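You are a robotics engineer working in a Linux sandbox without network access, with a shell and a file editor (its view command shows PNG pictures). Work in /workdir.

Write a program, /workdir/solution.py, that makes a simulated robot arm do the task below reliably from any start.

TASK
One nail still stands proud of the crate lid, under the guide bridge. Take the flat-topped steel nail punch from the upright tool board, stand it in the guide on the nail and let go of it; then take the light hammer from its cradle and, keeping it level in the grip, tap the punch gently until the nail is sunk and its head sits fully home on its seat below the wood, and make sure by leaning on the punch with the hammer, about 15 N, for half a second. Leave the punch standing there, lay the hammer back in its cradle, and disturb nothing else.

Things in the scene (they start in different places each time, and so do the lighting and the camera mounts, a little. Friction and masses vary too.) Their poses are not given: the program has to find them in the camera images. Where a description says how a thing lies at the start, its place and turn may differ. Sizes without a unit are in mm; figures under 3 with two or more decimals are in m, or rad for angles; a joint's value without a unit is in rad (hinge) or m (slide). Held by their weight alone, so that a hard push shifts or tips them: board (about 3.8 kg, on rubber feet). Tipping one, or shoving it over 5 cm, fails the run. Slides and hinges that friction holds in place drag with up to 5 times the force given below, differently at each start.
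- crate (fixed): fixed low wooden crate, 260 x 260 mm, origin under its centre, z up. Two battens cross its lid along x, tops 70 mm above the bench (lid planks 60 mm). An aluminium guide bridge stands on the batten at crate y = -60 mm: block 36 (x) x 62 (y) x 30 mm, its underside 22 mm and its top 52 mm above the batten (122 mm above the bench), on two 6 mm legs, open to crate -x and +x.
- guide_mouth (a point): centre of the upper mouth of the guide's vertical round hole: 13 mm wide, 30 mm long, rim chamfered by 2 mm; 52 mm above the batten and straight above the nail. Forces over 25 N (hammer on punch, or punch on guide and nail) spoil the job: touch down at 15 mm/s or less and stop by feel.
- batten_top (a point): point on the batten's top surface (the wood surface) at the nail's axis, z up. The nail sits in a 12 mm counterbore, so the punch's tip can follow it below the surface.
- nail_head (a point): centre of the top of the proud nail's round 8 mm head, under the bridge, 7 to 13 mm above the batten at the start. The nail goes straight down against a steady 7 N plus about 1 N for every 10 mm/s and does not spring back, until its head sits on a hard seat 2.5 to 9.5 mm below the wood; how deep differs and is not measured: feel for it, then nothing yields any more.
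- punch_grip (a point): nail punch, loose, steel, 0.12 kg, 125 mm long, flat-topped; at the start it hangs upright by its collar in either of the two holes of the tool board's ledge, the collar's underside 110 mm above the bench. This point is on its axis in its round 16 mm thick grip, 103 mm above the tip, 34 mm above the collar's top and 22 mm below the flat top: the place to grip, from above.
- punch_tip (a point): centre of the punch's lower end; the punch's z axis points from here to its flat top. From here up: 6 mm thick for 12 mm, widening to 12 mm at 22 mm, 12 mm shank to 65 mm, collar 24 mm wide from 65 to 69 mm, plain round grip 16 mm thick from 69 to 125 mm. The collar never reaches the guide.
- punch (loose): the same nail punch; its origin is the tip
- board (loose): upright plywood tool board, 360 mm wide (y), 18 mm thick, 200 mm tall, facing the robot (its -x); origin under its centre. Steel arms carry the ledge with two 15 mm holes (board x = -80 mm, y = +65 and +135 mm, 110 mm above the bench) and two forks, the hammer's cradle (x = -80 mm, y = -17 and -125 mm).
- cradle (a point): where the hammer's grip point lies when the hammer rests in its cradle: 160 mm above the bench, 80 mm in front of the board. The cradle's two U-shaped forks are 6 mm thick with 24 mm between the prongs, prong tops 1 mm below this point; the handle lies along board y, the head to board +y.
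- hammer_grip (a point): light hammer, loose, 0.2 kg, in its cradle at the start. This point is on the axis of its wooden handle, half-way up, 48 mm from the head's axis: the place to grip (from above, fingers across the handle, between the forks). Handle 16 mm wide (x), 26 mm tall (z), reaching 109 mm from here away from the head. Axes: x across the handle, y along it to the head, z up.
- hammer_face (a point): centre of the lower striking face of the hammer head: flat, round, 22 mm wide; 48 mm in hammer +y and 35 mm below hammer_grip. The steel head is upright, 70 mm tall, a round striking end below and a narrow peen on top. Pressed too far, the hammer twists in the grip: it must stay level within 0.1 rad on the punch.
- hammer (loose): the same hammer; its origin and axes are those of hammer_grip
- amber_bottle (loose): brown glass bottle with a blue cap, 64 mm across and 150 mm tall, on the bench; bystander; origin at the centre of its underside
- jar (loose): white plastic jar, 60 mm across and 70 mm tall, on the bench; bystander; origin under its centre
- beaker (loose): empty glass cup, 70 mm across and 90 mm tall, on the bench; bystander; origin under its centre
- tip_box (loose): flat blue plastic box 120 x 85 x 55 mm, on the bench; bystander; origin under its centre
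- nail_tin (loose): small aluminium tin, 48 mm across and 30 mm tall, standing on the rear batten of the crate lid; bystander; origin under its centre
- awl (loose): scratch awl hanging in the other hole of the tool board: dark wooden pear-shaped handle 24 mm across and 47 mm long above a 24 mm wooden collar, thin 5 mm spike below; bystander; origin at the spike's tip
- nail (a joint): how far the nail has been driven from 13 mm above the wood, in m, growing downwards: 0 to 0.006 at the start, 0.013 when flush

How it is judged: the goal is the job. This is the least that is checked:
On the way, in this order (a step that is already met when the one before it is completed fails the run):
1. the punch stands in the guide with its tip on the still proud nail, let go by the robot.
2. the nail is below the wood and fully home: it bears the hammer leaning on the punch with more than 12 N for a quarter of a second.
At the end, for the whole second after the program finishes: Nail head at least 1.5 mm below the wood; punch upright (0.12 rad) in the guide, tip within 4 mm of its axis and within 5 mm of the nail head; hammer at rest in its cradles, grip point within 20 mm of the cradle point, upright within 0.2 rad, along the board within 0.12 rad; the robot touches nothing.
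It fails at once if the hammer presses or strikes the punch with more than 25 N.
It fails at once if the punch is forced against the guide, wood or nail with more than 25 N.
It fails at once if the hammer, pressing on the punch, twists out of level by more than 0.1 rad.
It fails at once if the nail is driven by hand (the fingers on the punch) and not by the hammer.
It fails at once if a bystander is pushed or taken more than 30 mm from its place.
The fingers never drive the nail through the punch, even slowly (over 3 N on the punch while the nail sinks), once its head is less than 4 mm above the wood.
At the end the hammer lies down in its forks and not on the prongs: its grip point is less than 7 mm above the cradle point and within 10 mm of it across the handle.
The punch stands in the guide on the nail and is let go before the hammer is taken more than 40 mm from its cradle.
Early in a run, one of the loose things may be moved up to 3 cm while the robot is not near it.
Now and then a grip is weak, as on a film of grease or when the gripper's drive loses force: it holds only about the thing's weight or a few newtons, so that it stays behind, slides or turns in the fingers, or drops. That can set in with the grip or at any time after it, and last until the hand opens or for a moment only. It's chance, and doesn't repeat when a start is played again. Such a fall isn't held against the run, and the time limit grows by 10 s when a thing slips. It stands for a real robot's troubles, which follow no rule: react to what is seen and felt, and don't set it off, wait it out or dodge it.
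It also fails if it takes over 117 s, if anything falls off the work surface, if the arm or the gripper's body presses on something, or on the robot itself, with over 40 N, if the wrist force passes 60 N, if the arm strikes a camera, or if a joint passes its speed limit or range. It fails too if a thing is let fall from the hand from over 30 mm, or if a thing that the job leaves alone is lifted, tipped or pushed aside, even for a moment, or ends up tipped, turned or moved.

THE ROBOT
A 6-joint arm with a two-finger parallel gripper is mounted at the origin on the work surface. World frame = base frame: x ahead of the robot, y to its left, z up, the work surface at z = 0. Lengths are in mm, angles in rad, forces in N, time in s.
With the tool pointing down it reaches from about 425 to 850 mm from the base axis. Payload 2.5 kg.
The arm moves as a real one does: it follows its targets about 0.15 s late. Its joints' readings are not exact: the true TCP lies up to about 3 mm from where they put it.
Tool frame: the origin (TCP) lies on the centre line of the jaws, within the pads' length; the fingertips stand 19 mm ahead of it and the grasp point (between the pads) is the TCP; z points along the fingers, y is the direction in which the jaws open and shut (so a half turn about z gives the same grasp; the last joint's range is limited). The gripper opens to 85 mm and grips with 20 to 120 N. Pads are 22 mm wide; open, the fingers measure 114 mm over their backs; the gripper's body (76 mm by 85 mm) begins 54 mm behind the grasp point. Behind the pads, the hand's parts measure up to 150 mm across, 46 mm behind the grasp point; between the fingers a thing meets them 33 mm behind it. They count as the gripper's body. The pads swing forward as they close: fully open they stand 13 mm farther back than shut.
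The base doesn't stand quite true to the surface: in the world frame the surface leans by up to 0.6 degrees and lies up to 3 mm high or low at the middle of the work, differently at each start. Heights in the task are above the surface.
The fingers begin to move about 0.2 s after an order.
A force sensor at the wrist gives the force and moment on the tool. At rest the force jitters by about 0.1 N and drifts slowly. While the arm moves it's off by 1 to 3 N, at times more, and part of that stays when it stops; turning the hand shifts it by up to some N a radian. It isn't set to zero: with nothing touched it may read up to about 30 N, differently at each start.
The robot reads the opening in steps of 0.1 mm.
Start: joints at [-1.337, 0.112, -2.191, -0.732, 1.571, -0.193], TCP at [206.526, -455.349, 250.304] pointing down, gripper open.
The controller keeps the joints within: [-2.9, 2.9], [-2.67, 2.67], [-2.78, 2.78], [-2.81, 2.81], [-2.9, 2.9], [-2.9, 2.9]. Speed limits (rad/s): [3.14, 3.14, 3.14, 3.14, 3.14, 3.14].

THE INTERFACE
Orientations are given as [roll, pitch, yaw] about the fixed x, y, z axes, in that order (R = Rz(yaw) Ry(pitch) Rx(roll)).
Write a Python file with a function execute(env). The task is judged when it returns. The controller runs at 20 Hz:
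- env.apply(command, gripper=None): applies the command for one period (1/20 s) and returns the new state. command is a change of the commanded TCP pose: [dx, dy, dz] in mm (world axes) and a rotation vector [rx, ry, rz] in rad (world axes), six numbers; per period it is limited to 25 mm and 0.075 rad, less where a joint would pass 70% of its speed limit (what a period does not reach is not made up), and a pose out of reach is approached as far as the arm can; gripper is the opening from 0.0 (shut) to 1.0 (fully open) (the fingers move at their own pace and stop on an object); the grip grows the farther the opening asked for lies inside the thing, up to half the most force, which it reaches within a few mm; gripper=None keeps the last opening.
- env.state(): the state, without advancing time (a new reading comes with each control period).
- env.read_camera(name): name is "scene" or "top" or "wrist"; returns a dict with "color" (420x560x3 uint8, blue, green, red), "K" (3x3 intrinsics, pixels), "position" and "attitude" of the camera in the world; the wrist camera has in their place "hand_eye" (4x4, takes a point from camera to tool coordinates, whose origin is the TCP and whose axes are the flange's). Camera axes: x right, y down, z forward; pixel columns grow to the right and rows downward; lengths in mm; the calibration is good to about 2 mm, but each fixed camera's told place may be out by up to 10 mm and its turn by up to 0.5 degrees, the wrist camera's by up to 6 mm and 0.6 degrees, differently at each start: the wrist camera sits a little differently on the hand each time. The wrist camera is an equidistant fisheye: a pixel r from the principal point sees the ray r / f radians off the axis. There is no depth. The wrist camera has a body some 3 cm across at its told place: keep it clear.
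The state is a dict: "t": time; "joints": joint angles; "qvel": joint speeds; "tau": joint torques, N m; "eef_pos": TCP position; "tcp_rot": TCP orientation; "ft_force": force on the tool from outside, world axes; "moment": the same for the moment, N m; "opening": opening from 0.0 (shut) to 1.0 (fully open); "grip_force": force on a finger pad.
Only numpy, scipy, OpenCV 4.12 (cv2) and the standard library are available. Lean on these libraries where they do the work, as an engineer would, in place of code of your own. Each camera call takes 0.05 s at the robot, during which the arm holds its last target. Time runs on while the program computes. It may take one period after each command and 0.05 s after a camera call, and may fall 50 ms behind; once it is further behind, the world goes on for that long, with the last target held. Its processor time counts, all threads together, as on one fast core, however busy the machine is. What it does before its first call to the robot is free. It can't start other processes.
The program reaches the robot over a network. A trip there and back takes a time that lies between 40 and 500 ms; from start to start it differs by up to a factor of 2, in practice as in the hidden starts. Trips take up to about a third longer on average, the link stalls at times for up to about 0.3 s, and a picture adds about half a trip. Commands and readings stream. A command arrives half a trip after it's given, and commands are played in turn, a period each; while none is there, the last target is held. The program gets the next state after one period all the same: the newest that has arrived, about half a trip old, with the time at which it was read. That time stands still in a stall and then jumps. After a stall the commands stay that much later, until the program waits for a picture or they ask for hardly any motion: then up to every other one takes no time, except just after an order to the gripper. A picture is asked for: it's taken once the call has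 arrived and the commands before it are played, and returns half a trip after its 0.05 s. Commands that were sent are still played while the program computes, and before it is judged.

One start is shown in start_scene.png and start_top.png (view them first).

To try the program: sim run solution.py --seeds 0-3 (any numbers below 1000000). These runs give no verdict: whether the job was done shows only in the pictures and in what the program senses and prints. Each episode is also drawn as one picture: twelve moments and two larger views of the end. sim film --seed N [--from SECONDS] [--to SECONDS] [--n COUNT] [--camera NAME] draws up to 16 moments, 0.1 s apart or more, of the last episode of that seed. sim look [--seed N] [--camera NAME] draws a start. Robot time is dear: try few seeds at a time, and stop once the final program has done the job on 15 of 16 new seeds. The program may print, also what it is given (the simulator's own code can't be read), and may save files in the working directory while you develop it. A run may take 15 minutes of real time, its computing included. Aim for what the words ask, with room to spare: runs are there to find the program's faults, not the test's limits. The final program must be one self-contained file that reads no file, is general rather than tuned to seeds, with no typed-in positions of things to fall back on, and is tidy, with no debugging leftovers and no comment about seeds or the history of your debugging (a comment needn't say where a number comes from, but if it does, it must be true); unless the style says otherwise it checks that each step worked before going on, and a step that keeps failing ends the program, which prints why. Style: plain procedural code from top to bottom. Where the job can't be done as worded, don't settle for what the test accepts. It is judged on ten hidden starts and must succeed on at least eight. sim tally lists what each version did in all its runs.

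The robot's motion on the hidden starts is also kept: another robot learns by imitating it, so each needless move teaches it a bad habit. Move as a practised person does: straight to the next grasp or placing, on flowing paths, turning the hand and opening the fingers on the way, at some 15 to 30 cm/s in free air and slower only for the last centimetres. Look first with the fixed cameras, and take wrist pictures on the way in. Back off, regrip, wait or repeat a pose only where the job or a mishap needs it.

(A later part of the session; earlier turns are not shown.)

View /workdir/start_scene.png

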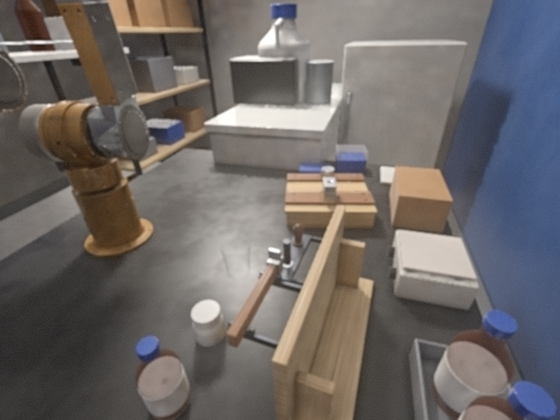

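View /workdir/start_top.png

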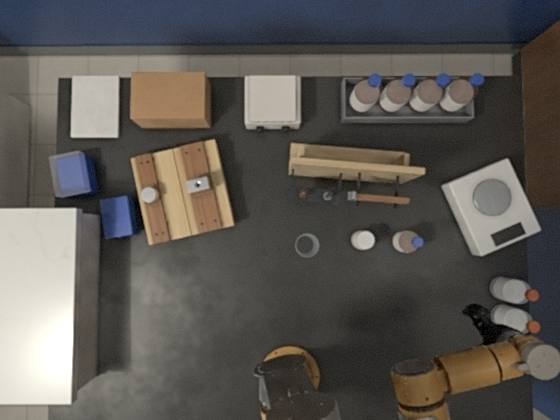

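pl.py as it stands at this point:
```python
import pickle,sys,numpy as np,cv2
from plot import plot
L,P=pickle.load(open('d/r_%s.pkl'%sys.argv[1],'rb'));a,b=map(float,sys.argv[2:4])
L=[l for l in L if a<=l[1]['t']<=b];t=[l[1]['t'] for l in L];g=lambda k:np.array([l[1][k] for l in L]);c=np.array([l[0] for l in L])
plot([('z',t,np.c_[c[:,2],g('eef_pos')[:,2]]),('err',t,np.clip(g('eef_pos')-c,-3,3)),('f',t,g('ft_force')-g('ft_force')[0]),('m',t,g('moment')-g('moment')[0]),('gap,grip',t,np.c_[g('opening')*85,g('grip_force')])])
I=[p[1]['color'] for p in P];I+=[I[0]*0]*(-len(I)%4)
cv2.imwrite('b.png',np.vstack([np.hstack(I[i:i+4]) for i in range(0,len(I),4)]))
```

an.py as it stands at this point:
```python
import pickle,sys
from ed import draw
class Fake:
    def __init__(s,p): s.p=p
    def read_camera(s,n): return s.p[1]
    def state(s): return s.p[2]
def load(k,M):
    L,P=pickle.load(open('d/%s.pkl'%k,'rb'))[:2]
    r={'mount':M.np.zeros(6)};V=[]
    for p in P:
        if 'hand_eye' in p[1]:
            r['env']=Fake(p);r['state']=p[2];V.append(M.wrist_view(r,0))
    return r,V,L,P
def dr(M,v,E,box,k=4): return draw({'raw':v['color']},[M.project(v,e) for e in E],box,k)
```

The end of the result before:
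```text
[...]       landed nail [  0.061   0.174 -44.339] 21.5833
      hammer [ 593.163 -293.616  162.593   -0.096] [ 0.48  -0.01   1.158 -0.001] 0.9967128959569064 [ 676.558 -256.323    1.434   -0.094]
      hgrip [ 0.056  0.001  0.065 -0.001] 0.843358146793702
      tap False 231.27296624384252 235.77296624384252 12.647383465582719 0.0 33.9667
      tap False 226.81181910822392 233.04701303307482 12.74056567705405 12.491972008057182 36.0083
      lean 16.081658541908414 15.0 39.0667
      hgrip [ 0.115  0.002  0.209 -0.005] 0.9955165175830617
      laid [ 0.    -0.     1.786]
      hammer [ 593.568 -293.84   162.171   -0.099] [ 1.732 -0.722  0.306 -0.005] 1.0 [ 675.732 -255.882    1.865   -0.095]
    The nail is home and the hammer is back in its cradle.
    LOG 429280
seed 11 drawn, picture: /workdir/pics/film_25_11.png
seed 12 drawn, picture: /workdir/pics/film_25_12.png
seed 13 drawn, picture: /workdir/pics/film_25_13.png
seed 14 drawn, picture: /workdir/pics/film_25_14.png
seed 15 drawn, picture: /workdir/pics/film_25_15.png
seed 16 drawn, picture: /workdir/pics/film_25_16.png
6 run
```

```bash
cd /workdir; python3 pl.py 428496 33 70; cp a.png a1.png; python3 pl.py 444038 29 42; cp a.png a2.png; cp b.png b2.png; python3 pl.py 426669 24 36; cp a.png a3.png; python3 -c "
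import cv2,numpy as np
I=[cv2.imread(f'a{i}.png') for i in (2,3)]
I=[cv2.resize(i,None,fx=.65,fy=.65,interpolation=cv2.INTER_AREA) for i in I]
cv2.imwrite('a.png',np.hstack(I))"
```

View /workdir/a1.png

View /workdir/a.png

View /workdir/b2.png

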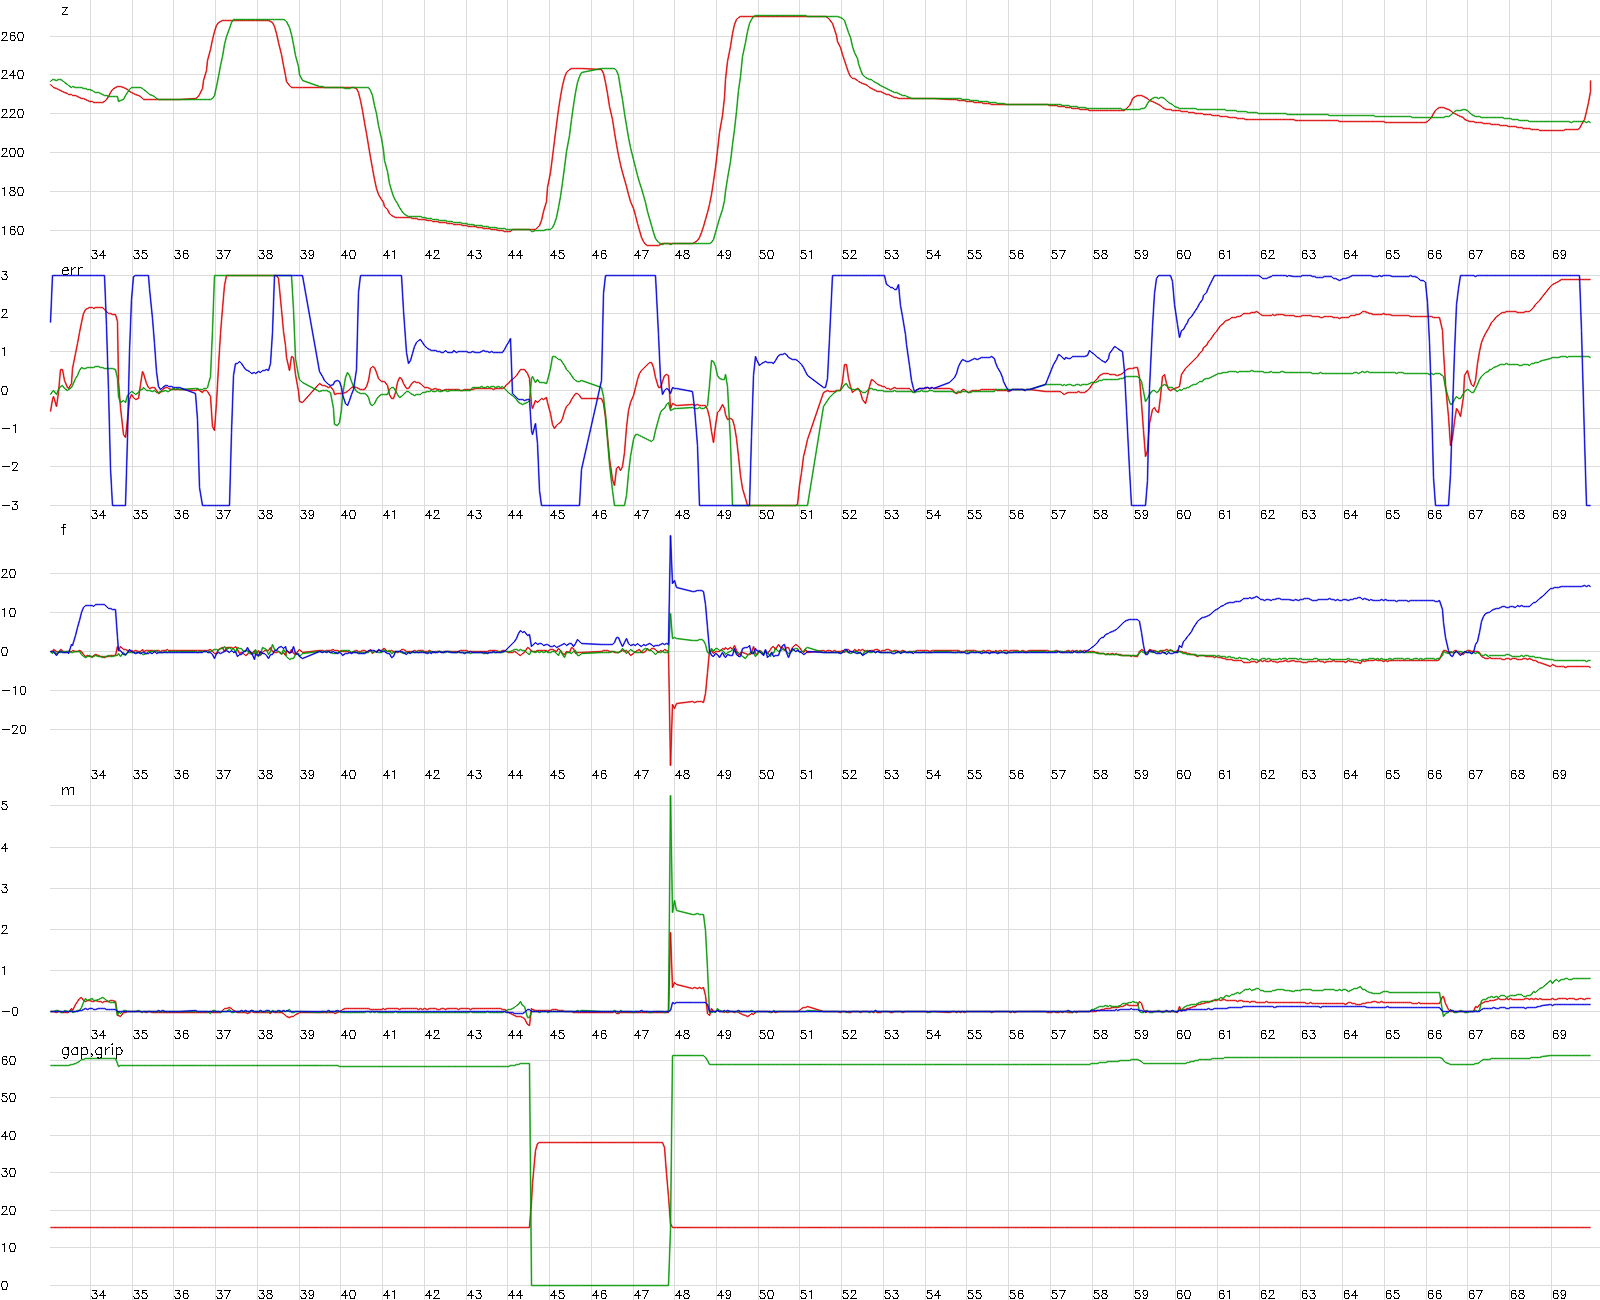

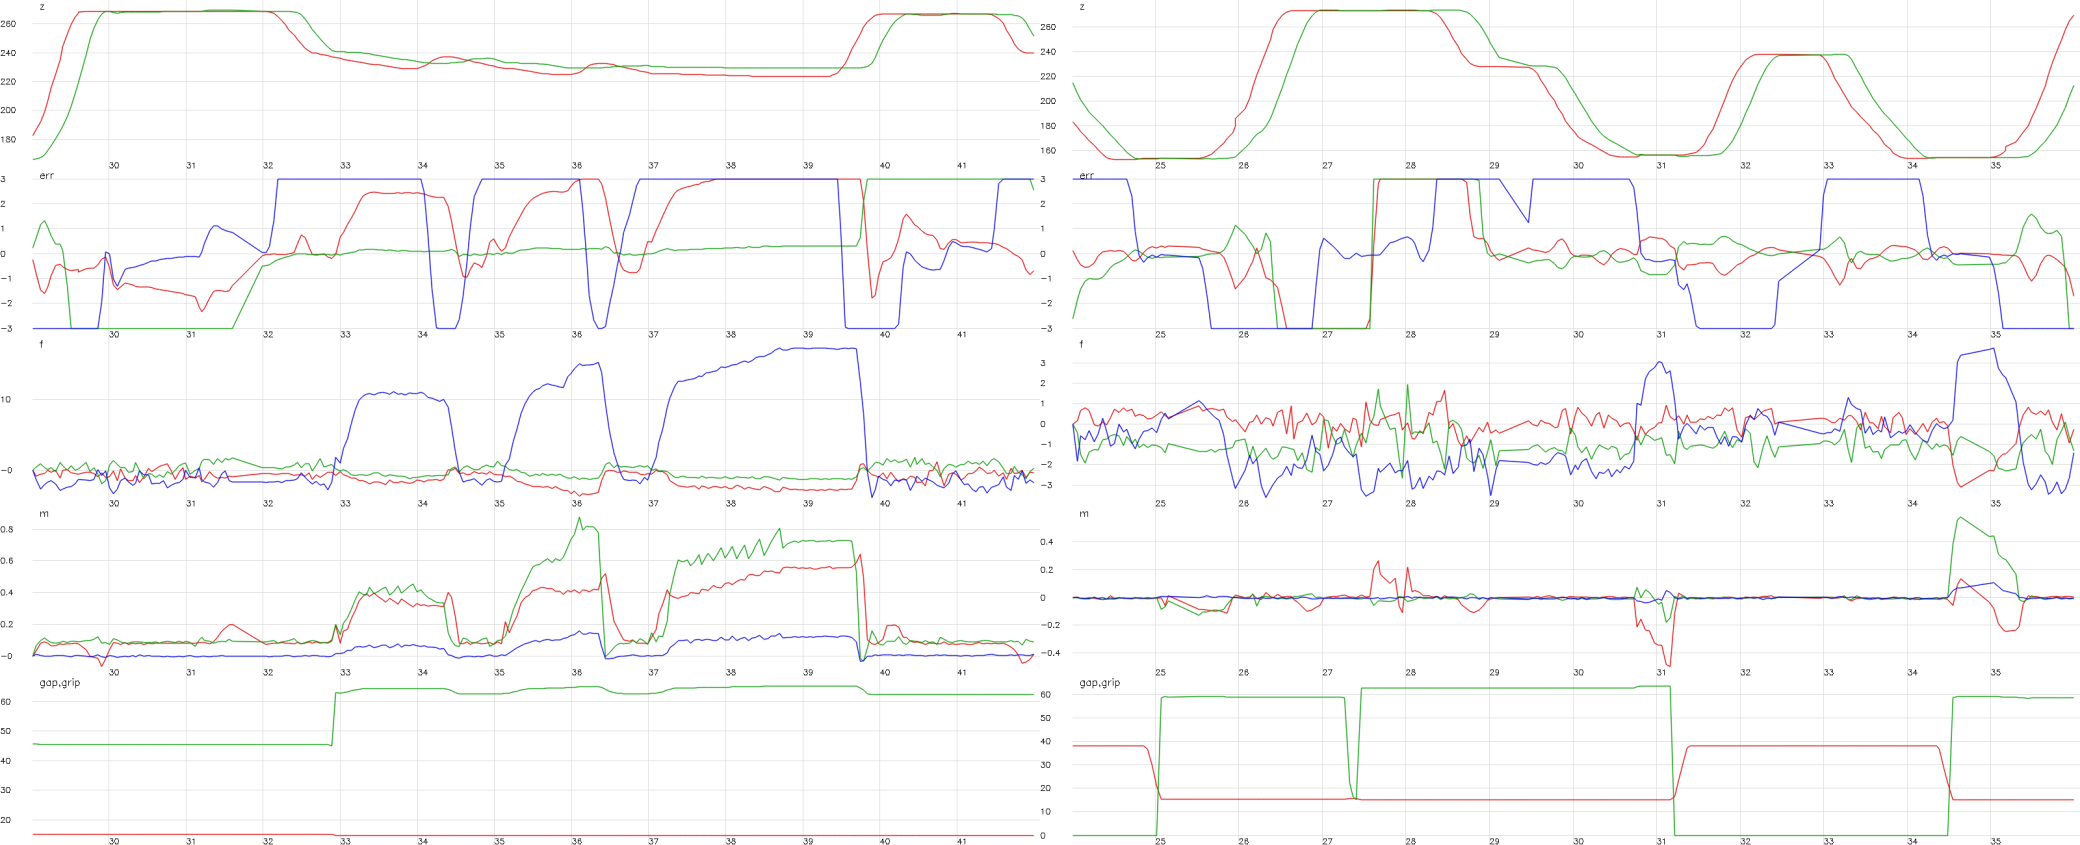

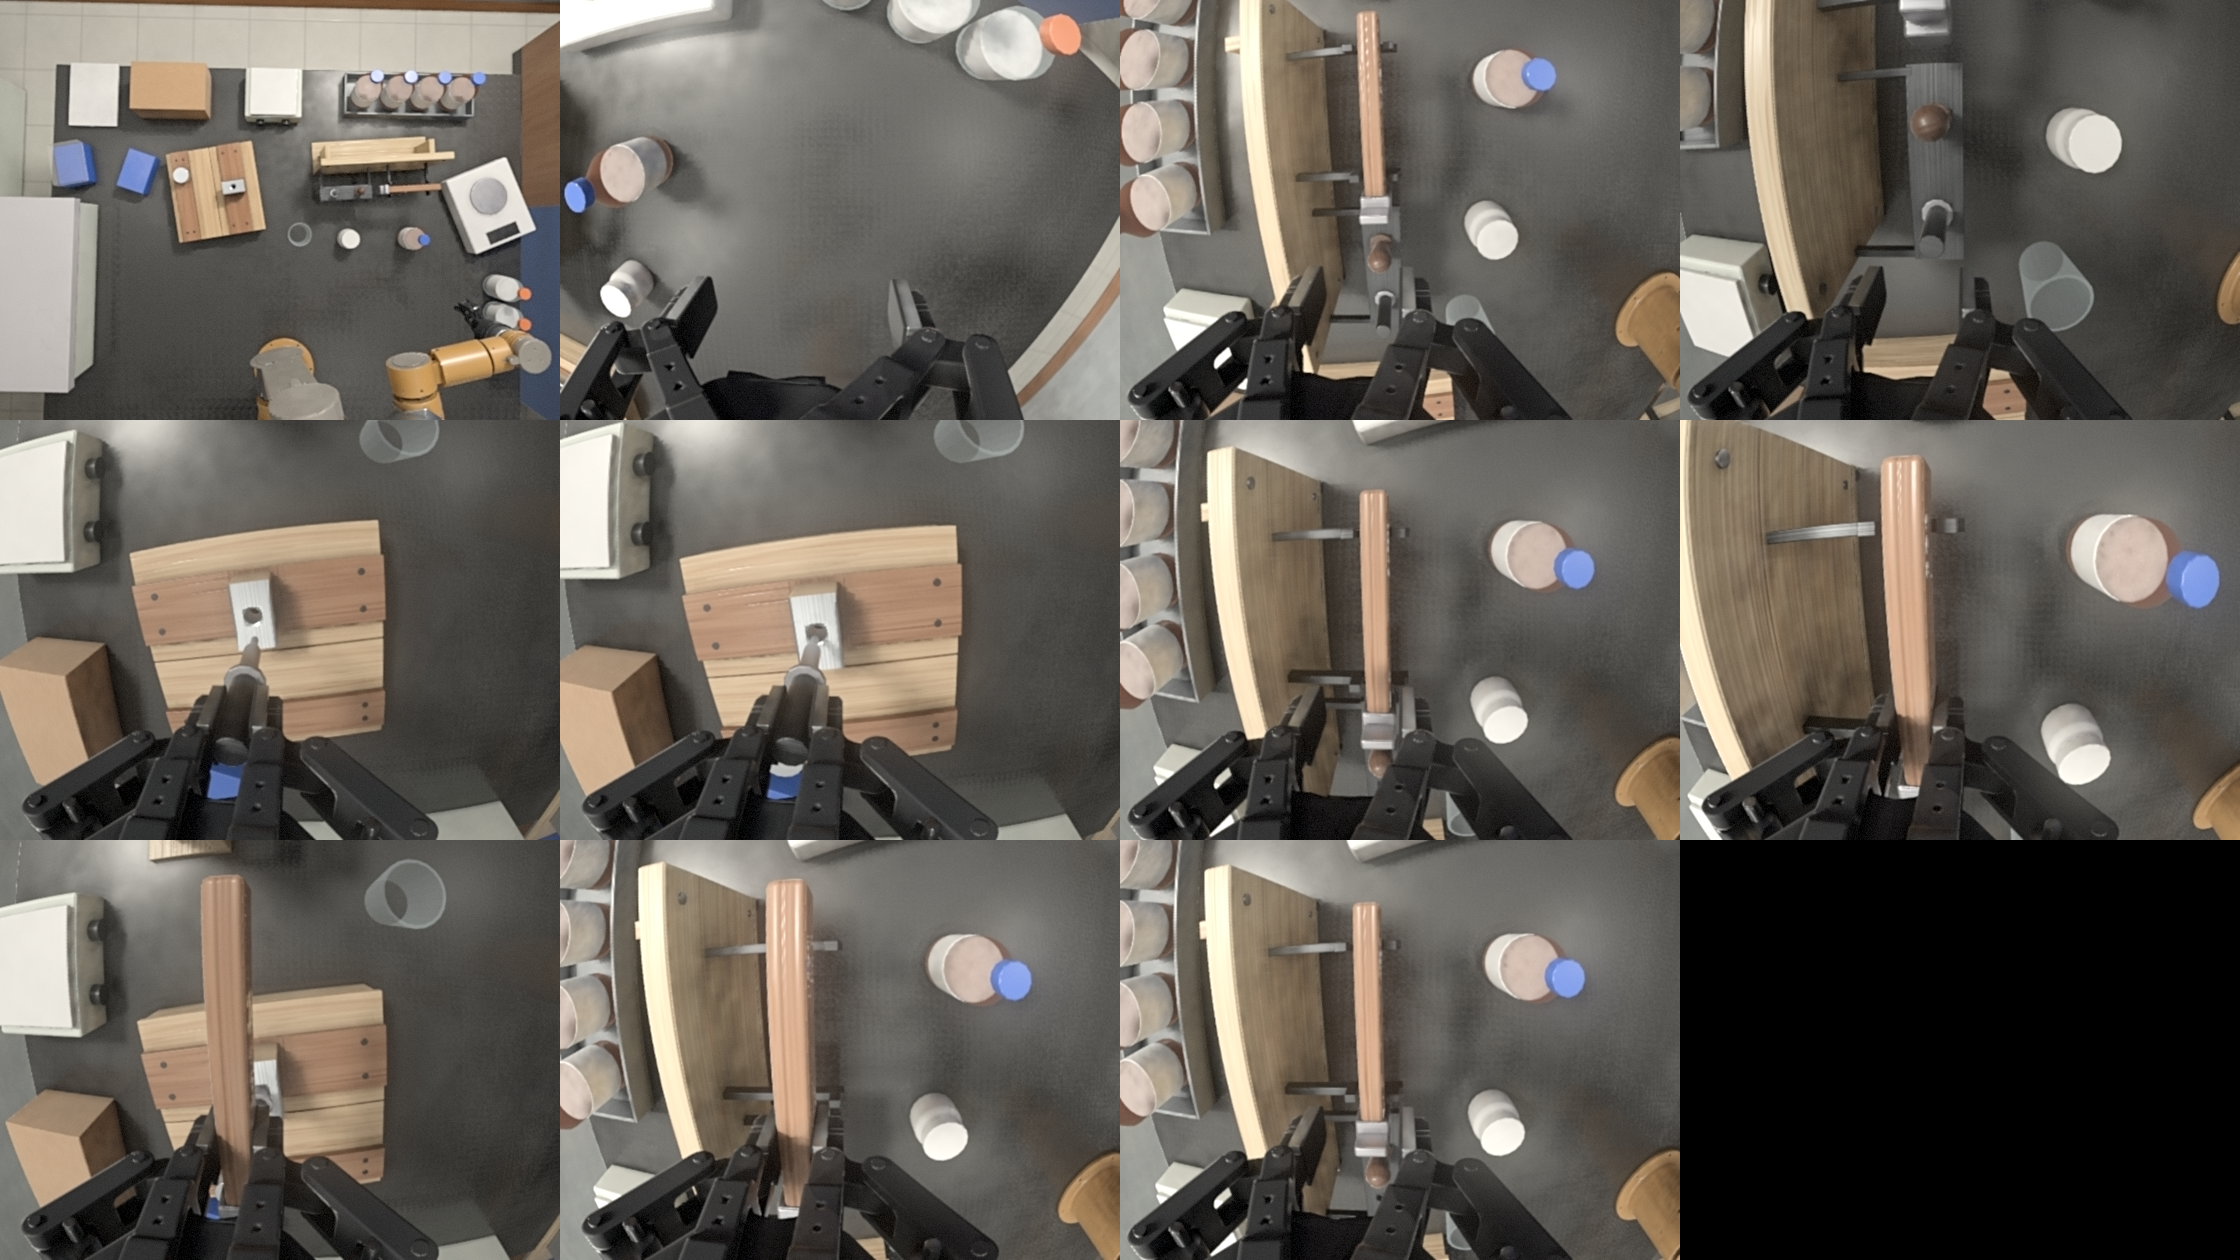

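```bash
cd /workdir; cat p1.py p2.py > m.py; cat > t8.py <<'E'
from an import *
import m as M,glob
from m import *
np.set_printoptions(precision=1,suppress=True,linewidth=200)
O=[]
for f in sorted(glob.glob('d/r_*')):
    k=f[2:-4];r,V,L,P=load(k,M);calibrate_mount(r,V[:2]);calibrate_mount(r,V[:3]);V=[mounted(v,r['mount']) for v in V]
    yaw=np.arctan2(*V[1]['hand'][1::-1,0])+np.pi/2
    b=np.r_[place([80,0,0],np.r_[V[1]['tcp'][:2],0,yaw]),yaw]
    b1=find_board(V[1],b);b2,q=fit_board(V[1:3],b1)
    H=[v for v in V[3:] if v['gap']>30 and np.hypot(*(v['tcp']-place(CRADLE,b2))[:2])<15]
    B=[find_board(v,b2) for v in H]
    print(k,b1-b2,b2,round(q,2),*[x-b2 for x in B])
    if k in('r_444038','r_428496'):
        for v,x in ((V[2],b2),(H[0],B[0]),(H[1],B[1])):O.append(dr(M,v,[place(BOARD_EDGES,x)],(50,0,230,300),3))
cv2.imwrite('a.png',np.vstack([np.hstack(O[:3]),np.hstack(O[3:])]))
E
python3 t8.py
```

View /workdir/a.png

```text
r_407160 [-0.1  0.9  0.9 -0. ] [ 649.7 -201.4   -3.6   -0.1] 0.76 [-0.9 -0.2  1.4 -0. ] [-1.2 -0.6  3.  -0. ]
r_419136 [ 0.4 -0.   0.4 -0. ] [ 669.9 -257.2   -5.6   -0. ] 0.79 [-0.5  0.   1.4 -0. ] [-1.1  0.1  2.7 -0. ]
r_426650 [ 1.8 -0.2 -3.1  0. ] [ 621.2 -254.1    2.6    0.1] 0.81 [ 0.6 -0.2 -1.9  0. ] [-0.7 -0.1 -1.   0. ]
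r_426669 [-0.6  0.1  2.5 -0. ] [ 565.5 -204.8  -10.1    0.1] 0.75 [-1.  -0.3  2.9  0. ] [-1.1 -0.4  4.1  0. ] [-1.  -0.3  3.9  0. ]
r_428496 [ 0.  -0.1  1.1 -0. ] [ 547.4 -119.9   -1.6   -0.1] 0.79 [ 0.5  0.7  0.1 -0. ] [ 0.7  0.7  0.4 -0. ] [ 3.  -0.7 -5.3  0. ]
r_429280 [-0.3  0.9  2.7 -0. ] [ 677.5 -257.2   -1.1   -0.1] 0.67 [-0.9  0.9  2.5 -0. ] [-1.7  1.3  3.  -0. ]
r_429532 [-0.  -0.   0.6 -0. ] [ 613.9 -177.2   -7.5    0. ] 0.89 [-0.5 -0.3  0.9  0. ] [-2.1  0.7  1.5 -0. ] [-2.8  0.4  0.9 -0. ]
r_429948 [ 0.1  0.1  0.5 -0. ] [ 642.4 -238.2   -5.8    0. ] 0.85 [-0.1 -0.1  1.2  0. ] [-1.4  0.3  1.2  0. ]
r_432045 [ 0.5  1.3  0.5 -0. ] [ 626.3 -235.1   -9.4   -0. ] 0.73 [-0.8  0.5  2.8 -0. ] [-1.9  0.6  3.6 -0. ]
r_440851 [-0.1  0.5  1.6 -0. ] [ 612.1 -219.2   -2.6    0. ] 0.74 [-1.2  0.6  2.  -0. ] [-1.1  0.8  2.5 -0. ]
r_444038 [-1.2  5.7  3.2 -0. ] [ 636.7 -259.2   -3.2    0.1] 0.82 [-3.6  3.5  7.9 -0. ] [-3.3  3.5  8.2 -0. ]
r_455640 [ 0.6 -0.   1.6 -0. ] [ 649.2 -276.4   -3.    -0.1] 0.67 [-0.7 -0.3  1.7 -0. ] [-0.9 -0.4  1.3 -0. ] [-0.3 -0.2  1.6 -0. ]
r_461037 [-0.1  1.5  1.1 -0. ] [ 587.4 -210.7   -2.9   -0.1] 0.89 [ 0.1  1.3  0.3 -0. ] [-0.1  1.7  0.5 -0. ]
r_463754 [ 1.  -0.6  0.4 -0. ] [ 542.3 -187.4   -2.1   -0.1] 0.72
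r_465197 [-0.   0.3  1.5 -0. ] [ 648.4 -249.6   -4.6    0.1] 0.77 [-1.5  0.1  2.2 -0. ] [-1.5 -0.3  2.7 -0. ]
```

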